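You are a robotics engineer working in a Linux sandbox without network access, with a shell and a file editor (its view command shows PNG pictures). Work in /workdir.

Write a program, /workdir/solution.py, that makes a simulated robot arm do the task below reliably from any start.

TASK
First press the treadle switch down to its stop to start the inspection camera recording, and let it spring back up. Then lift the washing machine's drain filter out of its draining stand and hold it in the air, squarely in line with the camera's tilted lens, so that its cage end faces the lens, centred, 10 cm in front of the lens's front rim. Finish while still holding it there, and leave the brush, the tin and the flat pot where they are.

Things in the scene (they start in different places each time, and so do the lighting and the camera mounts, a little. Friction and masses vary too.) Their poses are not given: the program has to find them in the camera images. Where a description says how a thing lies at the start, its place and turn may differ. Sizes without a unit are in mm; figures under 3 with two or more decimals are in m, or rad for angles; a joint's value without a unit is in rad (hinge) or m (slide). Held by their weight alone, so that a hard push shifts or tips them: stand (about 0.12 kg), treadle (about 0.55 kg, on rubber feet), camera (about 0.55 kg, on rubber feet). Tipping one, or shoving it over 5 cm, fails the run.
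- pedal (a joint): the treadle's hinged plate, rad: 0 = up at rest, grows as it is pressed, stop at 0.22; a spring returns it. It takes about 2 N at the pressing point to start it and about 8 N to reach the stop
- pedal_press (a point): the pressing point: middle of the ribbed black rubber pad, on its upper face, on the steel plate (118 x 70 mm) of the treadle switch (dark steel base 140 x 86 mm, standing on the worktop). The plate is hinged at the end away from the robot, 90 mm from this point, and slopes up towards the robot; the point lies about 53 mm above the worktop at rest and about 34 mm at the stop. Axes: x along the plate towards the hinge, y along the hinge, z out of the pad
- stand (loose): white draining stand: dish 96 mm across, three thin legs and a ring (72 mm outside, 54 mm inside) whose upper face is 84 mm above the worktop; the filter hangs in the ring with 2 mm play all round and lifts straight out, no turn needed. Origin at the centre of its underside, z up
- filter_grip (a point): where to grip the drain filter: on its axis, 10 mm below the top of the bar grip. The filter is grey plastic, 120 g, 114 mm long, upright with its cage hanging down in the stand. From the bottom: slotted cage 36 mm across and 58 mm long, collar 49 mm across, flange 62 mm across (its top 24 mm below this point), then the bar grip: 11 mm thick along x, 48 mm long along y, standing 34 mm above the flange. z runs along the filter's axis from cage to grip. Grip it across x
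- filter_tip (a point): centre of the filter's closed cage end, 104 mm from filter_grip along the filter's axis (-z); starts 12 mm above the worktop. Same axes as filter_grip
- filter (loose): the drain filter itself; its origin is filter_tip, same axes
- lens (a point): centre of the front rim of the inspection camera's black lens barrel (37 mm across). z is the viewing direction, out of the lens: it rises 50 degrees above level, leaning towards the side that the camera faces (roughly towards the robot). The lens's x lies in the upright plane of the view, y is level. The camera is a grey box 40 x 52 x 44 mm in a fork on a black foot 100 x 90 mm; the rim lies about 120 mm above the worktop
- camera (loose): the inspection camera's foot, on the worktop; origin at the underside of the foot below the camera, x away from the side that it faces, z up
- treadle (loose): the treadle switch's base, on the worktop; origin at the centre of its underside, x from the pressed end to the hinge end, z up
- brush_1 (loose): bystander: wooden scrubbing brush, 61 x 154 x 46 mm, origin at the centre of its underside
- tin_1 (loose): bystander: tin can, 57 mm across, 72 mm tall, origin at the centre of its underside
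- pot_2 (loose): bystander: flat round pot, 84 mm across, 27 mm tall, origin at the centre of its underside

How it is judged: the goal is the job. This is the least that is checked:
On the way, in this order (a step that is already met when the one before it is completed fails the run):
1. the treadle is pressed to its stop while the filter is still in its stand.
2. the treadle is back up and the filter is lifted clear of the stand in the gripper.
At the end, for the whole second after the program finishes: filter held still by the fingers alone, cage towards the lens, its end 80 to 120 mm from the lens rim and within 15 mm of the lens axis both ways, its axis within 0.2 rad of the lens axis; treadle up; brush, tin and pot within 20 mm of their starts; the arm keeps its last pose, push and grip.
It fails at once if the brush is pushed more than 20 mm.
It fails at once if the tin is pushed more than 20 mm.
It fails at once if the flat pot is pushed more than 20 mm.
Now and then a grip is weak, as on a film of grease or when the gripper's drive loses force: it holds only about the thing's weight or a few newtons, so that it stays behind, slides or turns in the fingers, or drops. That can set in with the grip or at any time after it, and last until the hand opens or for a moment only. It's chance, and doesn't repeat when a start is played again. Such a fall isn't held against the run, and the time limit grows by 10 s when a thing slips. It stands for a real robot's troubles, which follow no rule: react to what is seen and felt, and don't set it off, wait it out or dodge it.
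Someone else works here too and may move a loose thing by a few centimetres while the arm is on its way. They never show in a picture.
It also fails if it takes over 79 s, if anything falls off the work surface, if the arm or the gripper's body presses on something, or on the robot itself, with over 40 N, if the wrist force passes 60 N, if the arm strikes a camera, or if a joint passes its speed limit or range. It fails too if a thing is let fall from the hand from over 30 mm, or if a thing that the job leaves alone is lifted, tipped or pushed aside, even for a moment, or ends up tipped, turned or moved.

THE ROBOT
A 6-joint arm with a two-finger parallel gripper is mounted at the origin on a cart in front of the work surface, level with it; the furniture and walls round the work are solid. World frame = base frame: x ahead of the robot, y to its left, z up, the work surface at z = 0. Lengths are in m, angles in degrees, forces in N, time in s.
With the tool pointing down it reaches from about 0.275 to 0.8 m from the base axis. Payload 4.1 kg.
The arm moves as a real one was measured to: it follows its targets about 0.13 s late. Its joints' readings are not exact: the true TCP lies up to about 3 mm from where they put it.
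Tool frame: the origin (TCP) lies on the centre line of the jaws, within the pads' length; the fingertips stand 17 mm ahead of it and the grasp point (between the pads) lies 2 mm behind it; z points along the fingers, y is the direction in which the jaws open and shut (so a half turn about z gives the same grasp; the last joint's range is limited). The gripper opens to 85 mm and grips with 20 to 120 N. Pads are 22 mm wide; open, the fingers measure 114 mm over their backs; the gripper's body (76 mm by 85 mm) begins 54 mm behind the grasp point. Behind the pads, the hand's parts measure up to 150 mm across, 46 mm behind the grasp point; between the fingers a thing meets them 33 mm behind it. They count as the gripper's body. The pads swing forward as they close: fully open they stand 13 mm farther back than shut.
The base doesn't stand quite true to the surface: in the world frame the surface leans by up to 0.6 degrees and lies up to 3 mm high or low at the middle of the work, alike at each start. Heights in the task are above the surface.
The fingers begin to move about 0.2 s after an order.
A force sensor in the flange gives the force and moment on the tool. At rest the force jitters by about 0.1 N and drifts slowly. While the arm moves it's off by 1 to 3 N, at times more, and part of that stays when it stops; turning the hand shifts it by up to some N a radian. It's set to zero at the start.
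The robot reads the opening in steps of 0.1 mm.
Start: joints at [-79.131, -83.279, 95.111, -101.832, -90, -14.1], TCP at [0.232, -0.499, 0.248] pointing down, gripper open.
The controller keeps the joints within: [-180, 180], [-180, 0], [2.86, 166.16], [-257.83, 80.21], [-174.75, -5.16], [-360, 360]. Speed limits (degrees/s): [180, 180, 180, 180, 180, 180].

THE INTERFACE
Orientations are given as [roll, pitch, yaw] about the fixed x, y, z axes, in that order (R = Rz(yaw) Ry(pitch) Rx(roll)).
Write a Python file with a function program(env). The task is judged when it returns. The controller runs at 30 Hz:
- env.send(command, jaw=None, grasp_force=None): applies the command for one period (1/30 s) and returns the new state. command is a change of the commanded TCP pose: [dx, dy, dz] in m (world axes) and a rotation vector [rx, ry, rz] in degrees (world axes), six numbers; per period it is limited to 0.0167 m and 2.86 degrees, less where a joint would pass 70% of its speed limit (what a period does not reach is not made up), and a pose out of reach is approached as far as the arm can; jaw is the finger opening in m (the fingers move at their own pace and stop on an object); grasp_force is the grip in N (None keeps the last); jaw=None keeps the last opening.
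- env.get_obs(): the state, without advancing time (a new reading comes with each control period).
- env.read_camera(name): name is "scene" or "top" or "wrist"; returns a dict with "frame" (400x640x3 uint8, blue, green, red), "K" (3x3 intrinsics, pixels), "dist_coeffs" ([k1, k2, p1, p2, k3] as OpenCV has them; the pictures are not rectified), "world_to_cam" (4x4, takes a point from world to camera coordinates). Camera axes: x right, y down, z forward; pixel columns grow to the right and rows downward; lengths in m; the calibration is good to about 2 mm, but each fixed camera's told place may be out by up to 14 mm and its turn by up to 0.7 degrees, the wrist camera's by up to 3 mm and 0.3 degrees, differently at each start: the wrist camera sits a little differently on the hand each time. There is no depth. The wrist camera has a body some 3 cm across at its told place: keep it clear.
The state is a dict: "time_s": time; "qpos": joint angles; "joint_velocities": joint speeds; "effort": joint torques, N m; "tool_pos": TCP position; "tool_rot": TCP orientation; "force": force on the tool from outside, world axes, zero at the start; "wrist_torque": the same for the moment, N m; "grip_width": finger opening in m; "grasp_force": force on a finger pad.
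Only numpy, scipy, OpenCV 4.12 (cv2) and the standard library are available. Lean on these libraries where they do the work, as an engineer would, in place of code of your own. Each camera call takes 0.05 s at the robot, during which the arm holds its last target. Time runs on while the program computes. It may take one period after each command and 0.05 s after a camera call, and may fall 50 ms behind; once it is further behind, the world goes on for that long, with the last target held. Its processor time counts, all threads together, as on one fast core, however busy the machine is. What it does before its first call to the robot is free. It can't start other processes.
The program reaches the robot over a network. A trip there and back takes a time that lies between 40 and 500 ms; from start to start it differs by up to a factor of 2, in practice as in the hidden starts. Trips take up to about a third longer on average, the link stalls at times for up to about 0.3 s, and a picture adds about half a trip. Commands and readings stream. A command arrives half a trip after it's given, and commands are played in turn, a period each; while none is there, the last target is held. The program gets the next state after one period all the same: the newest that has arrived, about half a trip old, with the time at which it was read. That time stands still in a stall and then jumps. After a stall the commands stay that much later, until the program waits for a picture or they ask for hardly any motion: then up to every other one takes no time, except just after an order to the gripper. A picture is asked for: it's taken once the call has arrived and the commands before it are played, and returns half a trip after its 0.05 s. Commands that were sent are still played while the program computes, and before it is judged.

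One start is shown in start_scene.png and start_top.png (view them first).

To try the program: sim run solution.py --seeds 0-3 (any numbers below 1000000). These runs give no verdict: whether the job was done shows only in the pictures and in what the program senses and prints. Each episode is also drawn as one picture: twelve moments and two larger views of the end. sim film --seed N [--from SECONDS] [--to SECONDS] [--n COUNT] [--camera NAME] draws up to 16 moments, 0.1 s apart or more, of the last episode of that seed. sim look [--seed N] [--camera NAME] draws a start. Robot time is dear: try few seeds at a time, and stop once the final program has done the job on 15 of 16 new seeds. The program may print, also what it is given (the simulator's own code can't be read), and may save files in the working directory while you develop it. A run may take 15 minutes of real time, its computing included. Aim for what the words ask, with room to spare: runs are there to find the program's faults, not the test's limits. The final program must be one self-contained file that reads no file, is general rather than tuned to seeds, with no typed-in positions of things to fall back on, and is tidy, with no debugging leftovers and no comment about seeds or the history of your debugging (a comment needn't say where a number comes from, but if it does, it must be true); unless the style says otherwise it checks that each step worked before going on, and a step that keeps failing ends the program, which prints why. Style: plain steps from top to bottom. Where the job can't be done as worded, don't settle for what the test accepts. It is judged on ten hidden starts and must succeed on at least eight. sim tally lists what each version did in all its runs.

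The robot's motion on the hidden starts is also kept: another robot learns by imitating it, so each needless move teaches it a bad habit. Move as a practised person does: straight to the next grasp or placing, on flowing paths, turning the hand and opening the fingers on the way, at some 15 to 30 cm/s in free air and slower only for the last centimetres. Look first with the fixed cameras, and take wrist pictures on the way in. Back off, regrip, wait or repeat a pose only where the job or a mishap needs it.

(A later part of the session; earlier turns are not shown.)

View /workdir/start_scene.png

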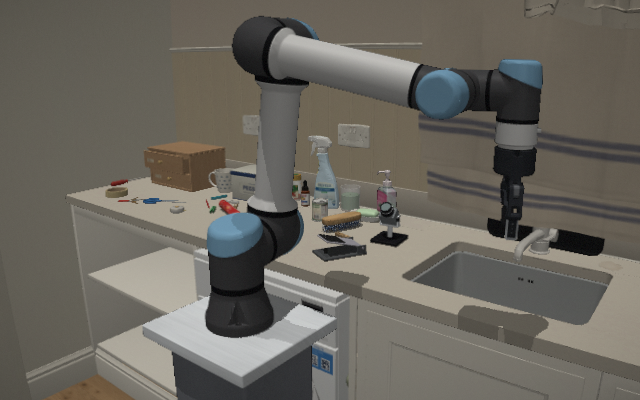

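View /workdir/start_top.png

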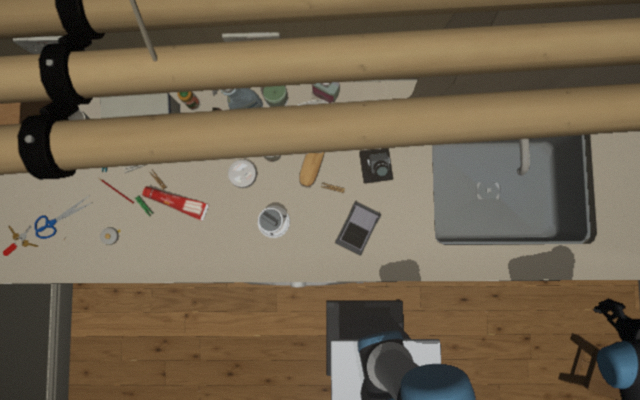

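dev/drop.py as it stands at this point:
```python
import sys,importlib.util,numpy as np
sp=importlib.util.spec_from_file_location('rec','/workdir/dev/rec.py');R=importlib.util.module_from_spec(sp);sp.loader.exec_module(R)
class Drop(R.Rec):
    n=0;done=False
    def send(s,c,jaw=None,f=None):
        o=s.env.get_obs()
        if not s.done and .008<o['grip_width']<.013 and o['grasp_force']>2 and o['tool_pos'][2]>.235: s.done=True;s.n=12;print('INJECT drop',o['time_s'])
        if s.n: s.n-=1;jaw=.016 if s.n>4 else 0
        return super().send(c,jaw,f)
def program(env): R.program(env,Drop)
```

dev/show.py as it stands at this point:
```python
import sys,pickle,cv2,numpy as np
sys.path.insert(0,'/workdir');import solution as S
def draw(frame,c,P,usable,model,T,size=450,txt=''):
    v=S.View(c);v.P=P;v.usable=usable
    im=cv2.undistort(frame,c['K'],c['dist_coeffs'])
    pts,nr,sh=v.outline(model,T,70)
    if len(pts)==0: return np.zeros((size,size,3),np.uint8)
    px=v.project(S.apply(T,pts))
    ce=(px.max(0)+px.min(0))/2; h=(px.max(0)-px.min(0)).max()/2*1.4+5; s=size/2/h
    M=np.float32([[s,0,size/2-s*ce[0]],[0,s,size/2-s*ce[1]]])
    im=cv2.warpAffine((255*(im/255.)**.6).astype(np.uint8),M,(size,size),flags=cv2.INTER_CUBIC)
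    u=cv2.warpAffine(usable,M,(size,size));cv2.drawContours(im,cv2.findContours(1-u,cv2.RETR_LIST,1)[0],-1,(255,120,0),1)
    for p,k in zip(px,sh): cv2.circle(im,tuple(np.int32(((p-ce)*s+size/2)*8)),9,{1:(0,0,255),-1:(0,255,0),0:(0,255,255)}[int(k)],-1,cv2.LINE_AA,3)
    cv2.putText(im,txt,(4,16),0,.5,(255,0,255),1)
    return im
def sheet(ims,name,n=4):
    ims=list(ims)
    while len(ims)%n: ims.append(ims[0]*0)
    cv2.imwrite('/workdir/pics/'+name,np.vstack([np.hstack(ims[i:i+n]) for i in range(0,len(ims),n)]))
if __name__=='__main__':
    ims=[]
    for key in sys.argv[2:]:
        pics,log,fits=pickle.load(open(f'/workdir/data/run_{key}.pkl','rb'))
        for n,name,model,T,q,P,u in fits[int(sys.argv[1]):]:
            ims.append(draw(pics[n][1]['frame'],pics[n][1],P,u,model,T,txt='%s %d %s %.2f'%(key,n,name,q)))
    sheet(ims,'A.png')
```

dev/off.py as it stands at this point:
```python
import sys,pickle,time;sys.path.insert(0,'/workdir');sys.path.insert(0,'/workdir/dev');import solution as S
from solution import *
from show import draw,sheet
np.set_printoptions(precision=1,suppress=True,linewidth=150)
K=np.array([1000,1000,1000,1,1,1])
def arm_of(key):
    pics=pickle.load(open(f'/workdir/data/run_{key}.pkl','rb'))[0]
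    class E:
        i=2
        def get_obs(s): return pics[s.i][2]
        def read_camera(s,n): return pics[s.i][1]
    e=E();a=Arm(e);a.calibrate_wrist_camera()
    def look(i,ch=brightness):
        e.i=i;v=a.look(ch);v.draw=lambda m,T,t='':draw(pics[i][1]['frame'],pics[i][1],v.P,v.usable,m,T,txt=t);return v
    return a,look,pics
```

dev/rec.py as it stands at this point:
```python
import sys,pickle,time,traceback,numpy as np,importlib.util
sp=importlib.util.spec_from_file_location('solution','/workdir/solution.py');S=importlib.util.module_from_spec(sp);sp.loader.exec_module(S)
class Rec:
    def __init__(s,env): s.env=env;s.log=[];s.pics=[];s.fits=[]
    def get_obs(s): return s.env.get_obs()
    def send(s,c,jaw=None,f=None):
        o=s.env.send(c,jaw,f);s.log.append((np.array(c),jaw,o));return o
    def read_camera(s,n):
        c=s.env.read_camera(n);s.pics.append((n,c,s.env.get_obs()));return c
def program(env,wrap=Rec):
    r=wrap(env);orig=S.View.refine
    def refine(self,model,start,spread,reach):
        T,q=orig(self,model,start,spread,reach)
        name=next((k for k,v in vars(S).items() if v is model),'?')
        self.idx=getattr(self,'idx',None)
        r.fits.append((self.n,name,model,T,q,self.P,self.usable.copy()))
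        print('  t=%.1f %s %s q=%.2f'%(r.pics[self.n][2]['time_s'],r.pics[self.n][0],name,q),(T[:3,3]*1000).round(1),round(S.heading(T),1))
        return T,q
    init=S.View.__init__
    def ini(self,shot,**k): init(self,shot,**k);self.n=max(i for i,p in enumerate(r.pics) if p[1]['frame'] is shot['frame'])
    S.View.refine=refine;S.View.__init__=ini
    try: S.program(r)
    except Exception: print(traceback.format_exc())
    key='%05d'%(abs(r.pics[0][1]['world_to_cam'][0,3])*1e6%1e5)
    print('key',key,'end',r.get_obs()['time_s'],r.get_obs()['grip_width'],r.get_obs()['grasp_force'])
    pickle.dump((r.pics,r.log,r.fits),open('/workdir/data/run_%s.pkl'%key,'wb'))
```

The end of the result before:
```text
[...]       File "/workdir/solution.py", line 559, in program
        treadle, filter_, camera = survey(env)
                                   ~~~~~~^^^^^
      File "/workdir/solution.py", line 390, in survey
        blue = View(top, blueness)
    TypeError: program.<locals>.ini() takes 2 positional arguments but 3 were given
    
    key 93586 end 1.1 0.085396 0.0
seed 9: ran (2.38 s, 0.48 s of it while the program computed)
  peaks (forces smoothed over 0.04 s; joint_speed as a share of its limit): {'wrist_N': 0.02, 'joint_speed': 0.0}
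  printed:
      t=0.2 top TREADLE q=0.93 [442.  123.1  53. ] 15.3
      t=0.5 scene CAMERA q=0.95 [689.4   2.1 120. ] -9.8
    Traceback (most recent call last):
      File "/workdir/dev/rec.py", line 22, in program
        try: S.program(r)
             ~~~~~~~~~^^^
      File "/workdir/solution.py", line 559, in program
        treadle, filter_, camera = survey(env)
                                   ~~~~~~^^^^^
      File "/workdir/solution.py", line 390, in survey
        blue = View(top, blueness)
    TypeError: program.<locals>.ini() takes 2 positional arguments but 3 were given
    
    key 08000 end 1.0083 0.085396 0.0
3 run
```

```bash
cd /workdir; sed -i 's/def ini(self,shot,\*\*k): init(self,shot,\*\*k)/def ini(self,shot,*a): init(self,shot,*a)/' dev/rec.py; sim run dev/drop.py --seeds 7-9 | grep -v -e OPEN_PADS -e TREADLE
```

```text
seed 7: ran (34.87 s, 1.33 s of it while the program computed)
  peaks (forces smoothed over 0.04 s; joint_speed as a share of its limit): {'wrist_N': 24.79, 'joint_speed': 0.37}
  printed:
      t=0.6 scene CAMERA q=0.94 [614.2 -86.5 120. ] 17.9
      t=11.7 wrist FILTER_IN_STAND q=0.95 [481.1 443.8 111.3] -31.7
      t=13.2 wrist FILTER_IN_STAND q=0.94 [481.3 443.7 112.1] -31.8
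    INJECT drop 15.425
    The filter was not gripped, or slipped from the fingers; trying again.
      t=19.3 wrist LYING_FILTER q=0.93 [535.  163.5  22. ] 173.0
      t=23.9 wrist LYING_FILTER q=0.89 [535.7 164.6  23.2] 173.0
      t=25.9 wrist LYING_FILTER q=0.82 [534.9 164.2  26.1] 173.1
      t=31.8 wrist HELD_BY_CAGE q=0.70 [ 489.5 -126.2  265.4] 18.6
      t=31.8 wrist HELD_BY_CAGE q=0.53 [ 498.7 -120.3  272.7] 18.4
      t=31.8 wrist CAMERA q=0.91 [629.3 -74.5 118.5] 17.7
      t=33.4 wrist HELD_BY_CAGE q=0.68 [ 504.6 -113.2  275. ] 18.1
      t=33.4 wrist HELD_BY_CAGE q=0.62 [ 515.9 -104.6  275.1] 17.9
    Done: the treadle was pressed and the filter is held in line with the lens.
    key 73052 end 33.4917 0.034187999999999996 59.77510929107666
seed 8: stopped at 21.51 s: the force at the wrist passed 60 N (21.51 s, 1.09 s of it while the program computed)
  peaks (forces smoothed over 0.04 s; joint_speed as a share of its limit): {'wrist_N': 66.43, 'joint_speed': 0.33}
  printed:
      t=0.5 scene CAMERA q=0.98 [688.   42.4 120. ] -10.9
      t=10.8 wrist FILTER_IN_STAND q=0.97 [444.9 201.2 112.2] -4.8
      t=12.4 wrist FILTER_IN_STAND q=0.92 [445.1 201.5 113.1] -4.0
    INJECT drop 14.4917
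      t=15.5 wrist HELD_BY_BAR q=0.25 [548.9 122.  297.6] -10.8
      t=15.5 wrist HELD_BY_BAR q=0.37 [563.7 106.6 276.8] -11.0
    The filter was not gripped, or slipped from the fingers; trying again.
      t=18.6 wrist LYING_FILTER q=0.84 [462.7 129.7  22.5] 31.0
      t=20.3 wrist LYING_FILTER q=0.87 [463.  130.2  21.6] 30.9
seed 9: ran (37.31 s, 2.28 s of it while the program computed)
  peaks (forces smoothed over 0.04 s; joint_speed as a share of its limit): {'wrist_N': 29.39, 'joint_speed': 0.34}
  printed:
      t=0.5 scene CAMERA q=0.95 [689.4   2.1 120. ] -9.8
      t=10.9 wrist FILTER_IN_STAND q=0.93 [512.  363.3 112.3] -17.3
      t=12.4 wrist FILTER_IN_STAND q=0.96 [512.5 363.7 113.1] -17.1
    INJECT drop 14.6917
    The filter was not gripped, or slipped from the fingers; trying again.
      t=18.5 wrist LYING_FILTER q=0.28 [669.6 199.3  24.6] 160.7
    The filter is not in sight; looking elsewhere.
      t=21.9 wrist FILTER_IN_STAND q=0.44 [507.9 351.  123.4] -97.6
      t=24.9 wrist LYING_FILTER q=0.32 [526.3 647.5  24.1] 62.0
    The filter is not in sight; looking elsewhere.
      t=27.1 wrist LYING_FILTER q=0.32 [670.7 200.   24.4] 160.6
    The filter is not in sight; looking elsewhere.
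      t=30.4 wrist FILTER_IN_STAND q=0.52 [510.8 356.2 113.1] 49.8
      t=33.4 wrist LYING_FILTER q=0.30 [526.3 647.4  24.4] 62.1
    The filter is not in sight; looking elsewhere.
      t=35.6 wrist LYING_FILTER q=0.33 [670.4 200.1  24.4] 160.7
    The filter is not in sight; looking elsewhere.
    Stopped: the filter could not be found, gripped and kept in the fingers
    key 08000 end 35.925 0.05994 0.0
seed 7 drawn, picture: /workdir/pics/film_52_7.png
seed 8 drawn, picture: /workdir/pics/film_52_8.png
seed 9 drawn, picture: /workdir/pics/film_52_9.png
3 run
```

```bash
cd /workdir; python3 dev/show.py 7 73052; python3 - <<'E'
import pickle,cv2,numpy as np
p=pickle.load(open(f'data/run_08000.pkl','rb'))[0]
cv2.imwrite('pics/B.png',np.vstack([np.hstack([p[7][1]['frame'],p[8][1]['frame']]),np.hstack([p[9][1]['frame'],p[10][1]['frame']])]))
E
```

View /workdir/pics/A.png

View /workdir/pics/B.png

View /workdir/pics/film_52_7.png

View /workdir/pics/film_52_8.png

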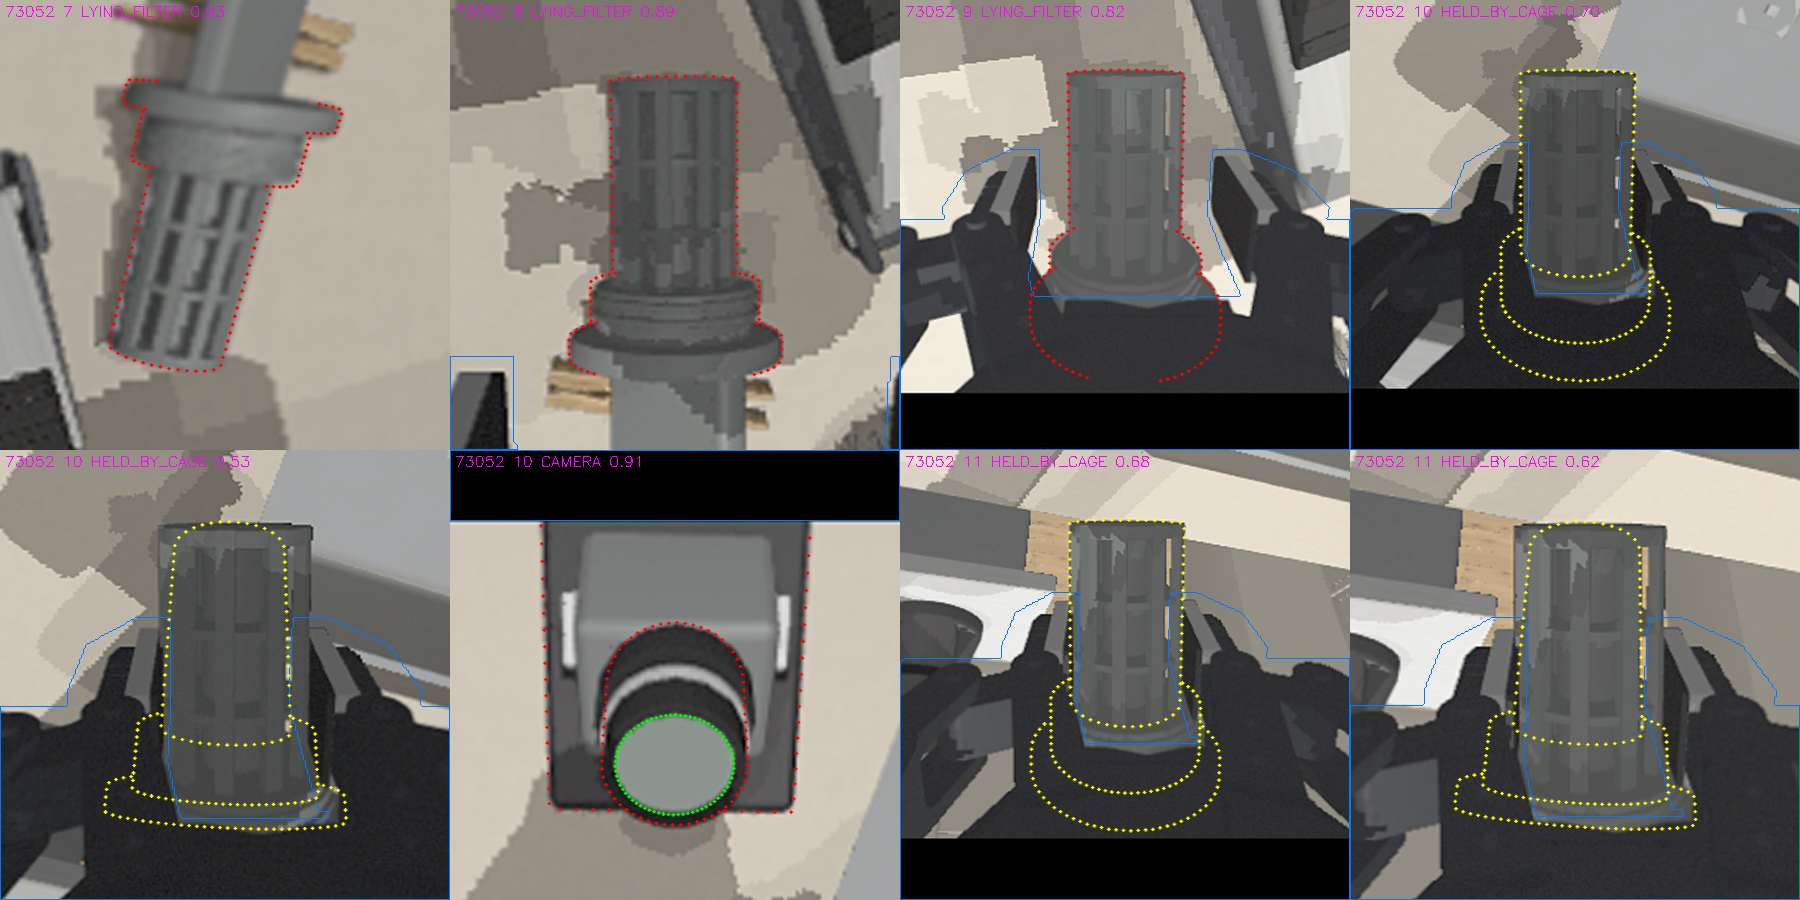

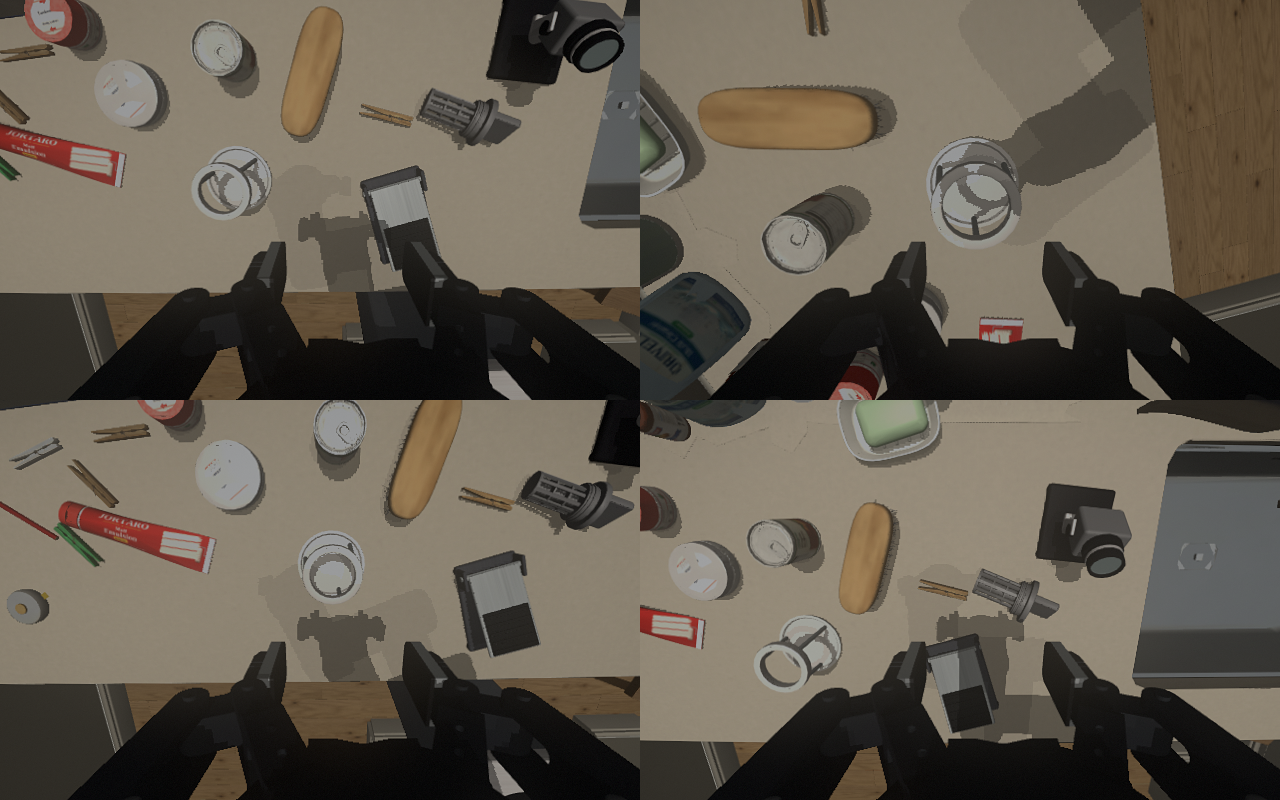

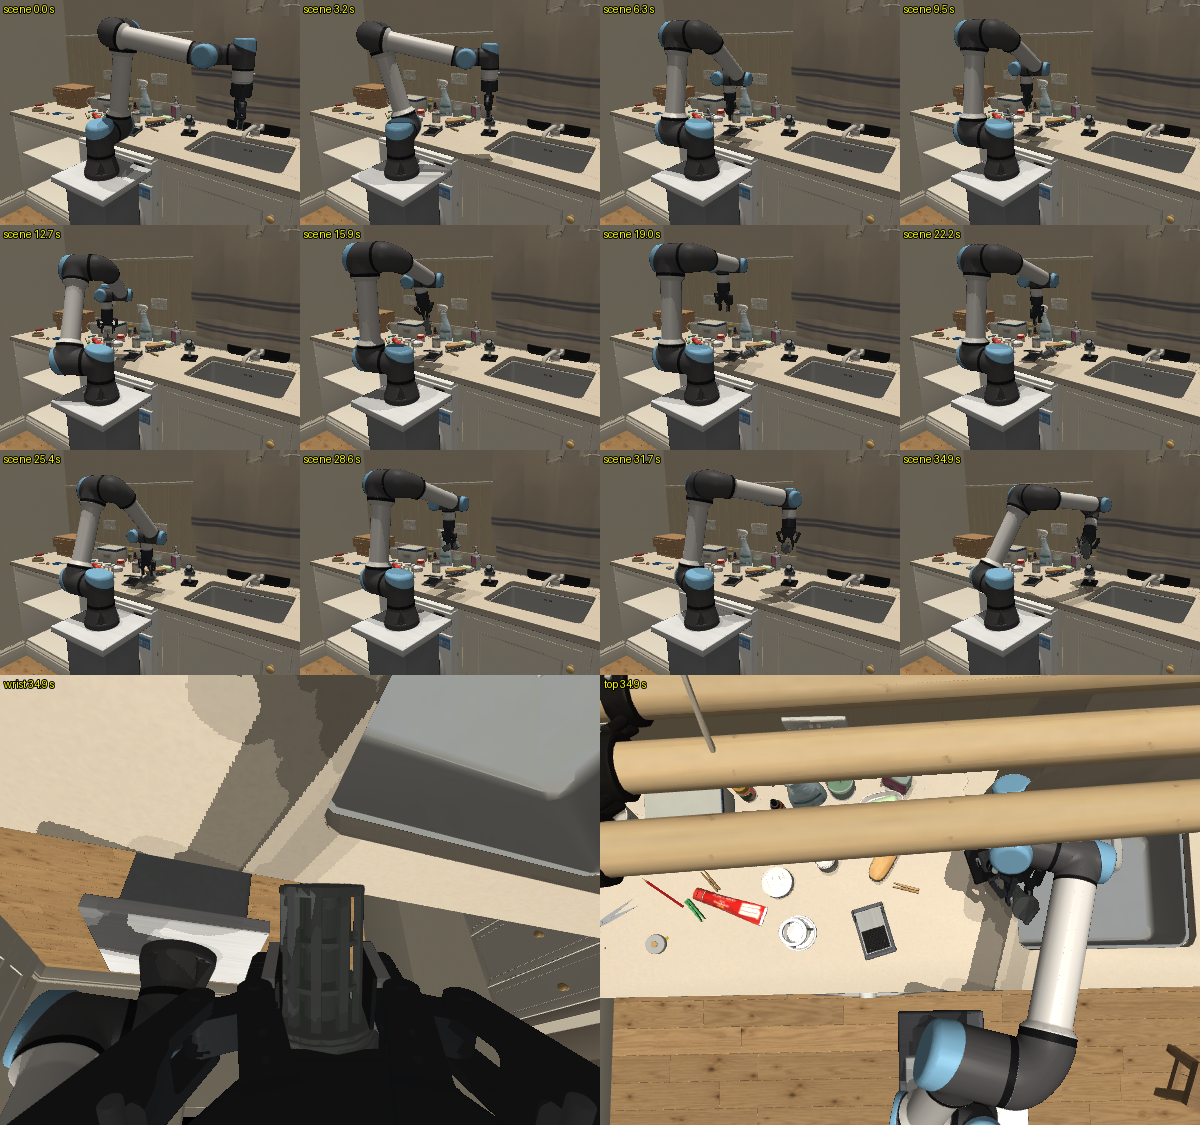

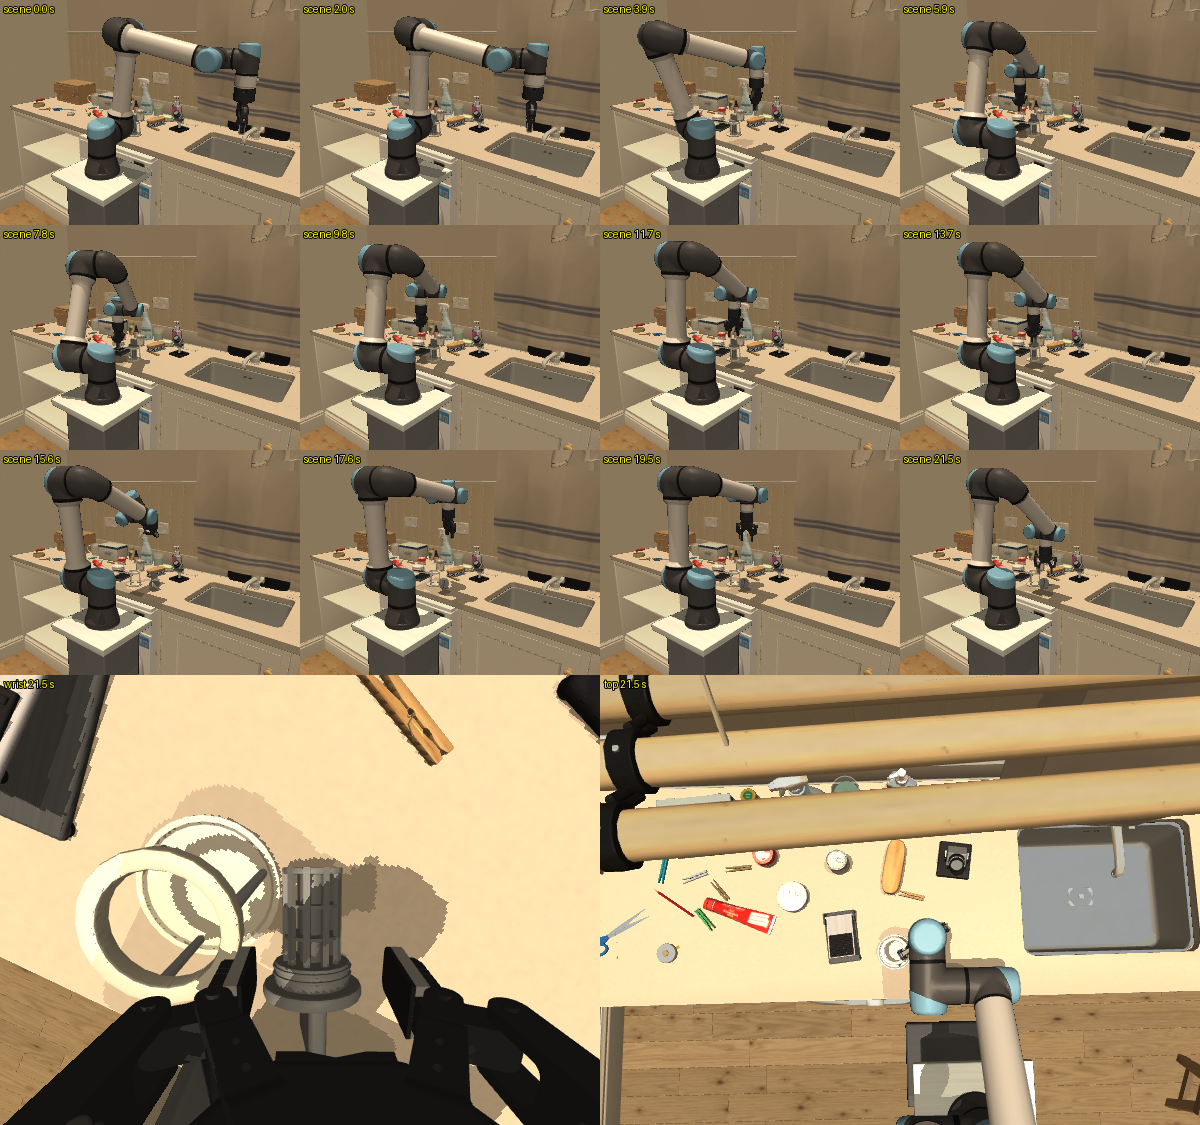

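```bash
cd /workdir; cat > dev/c7.py <<'E'
from off import *
ims=[]
a,look,pics=arm_of('08000')
for i in(7,10):
  for pitch,h in((0,.0245),(-20,.036),(-30,.042)):
    v=look(i,warmth);below=pose((.6,.09,h));t=time.time()
    T,sc=v.search(LYING_FILTER,[T@pose(rpy=(0,pitch,0)) for T in turns(below,180,10)],grid(span(.04,.004),span(.04,.004)),2)
    T,q=v.refine(LYING_FILTER,T,(5,5,5,0,8,5),6);print(T[:3,3]*1000,Rotation.from_matrix(T[:3,:3]).as_euler('xyz',True),sc,q,time.time()-t)
    ims.append(v.draw(LYING_FILTER,T))
  ims.append(cv2.resize(cv2.cvtColor(np.uint8(np.clip((warmth(np.float32(pics[i][1]['frame']))-120)*3,0,255)),8)[:,200:600],(450,450)))
  print(v.search(LYING_FILTER,turns(pose((*a.seen_from[:2,3],.0245)),180,10),grid(span(0.2, 0.004), span(0.28, 0.004)),2)[1])
sheet(ims,'A.png')
E
python3 dev/c7.py
```

View /workdir/pics/A.png

```text
[604.1  67.3  23.7] [ 0.  -0.1 68.8] 0.18078868 0.6746031746031746 0.03763914108276367
[602.4  66.2  32.4] [ -1.1 -24.5  72.8] 0.13111179 0.47794117647058826 0.03815150260925293
[602.2  67.   35.7] [  3.7 -26.3  72.2] 0.10052915 0.4666666666666667 0.038121938705444336
0.13908249
[602.4  66.6  22. ] [-0.   1.8 69.1] 0.13661511 0.8571428571428571 0.0375058650970459
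[603.1  67.   24.5] [ 0.2  0.5 68.8] 0.109048076 0.8582089552238806 0.03961300849914551
[603.9  65.7  32.2] [ -2.4 -16.9  66. ] 0.09923115 0.728 0.03980708122253418
0.18161379
```

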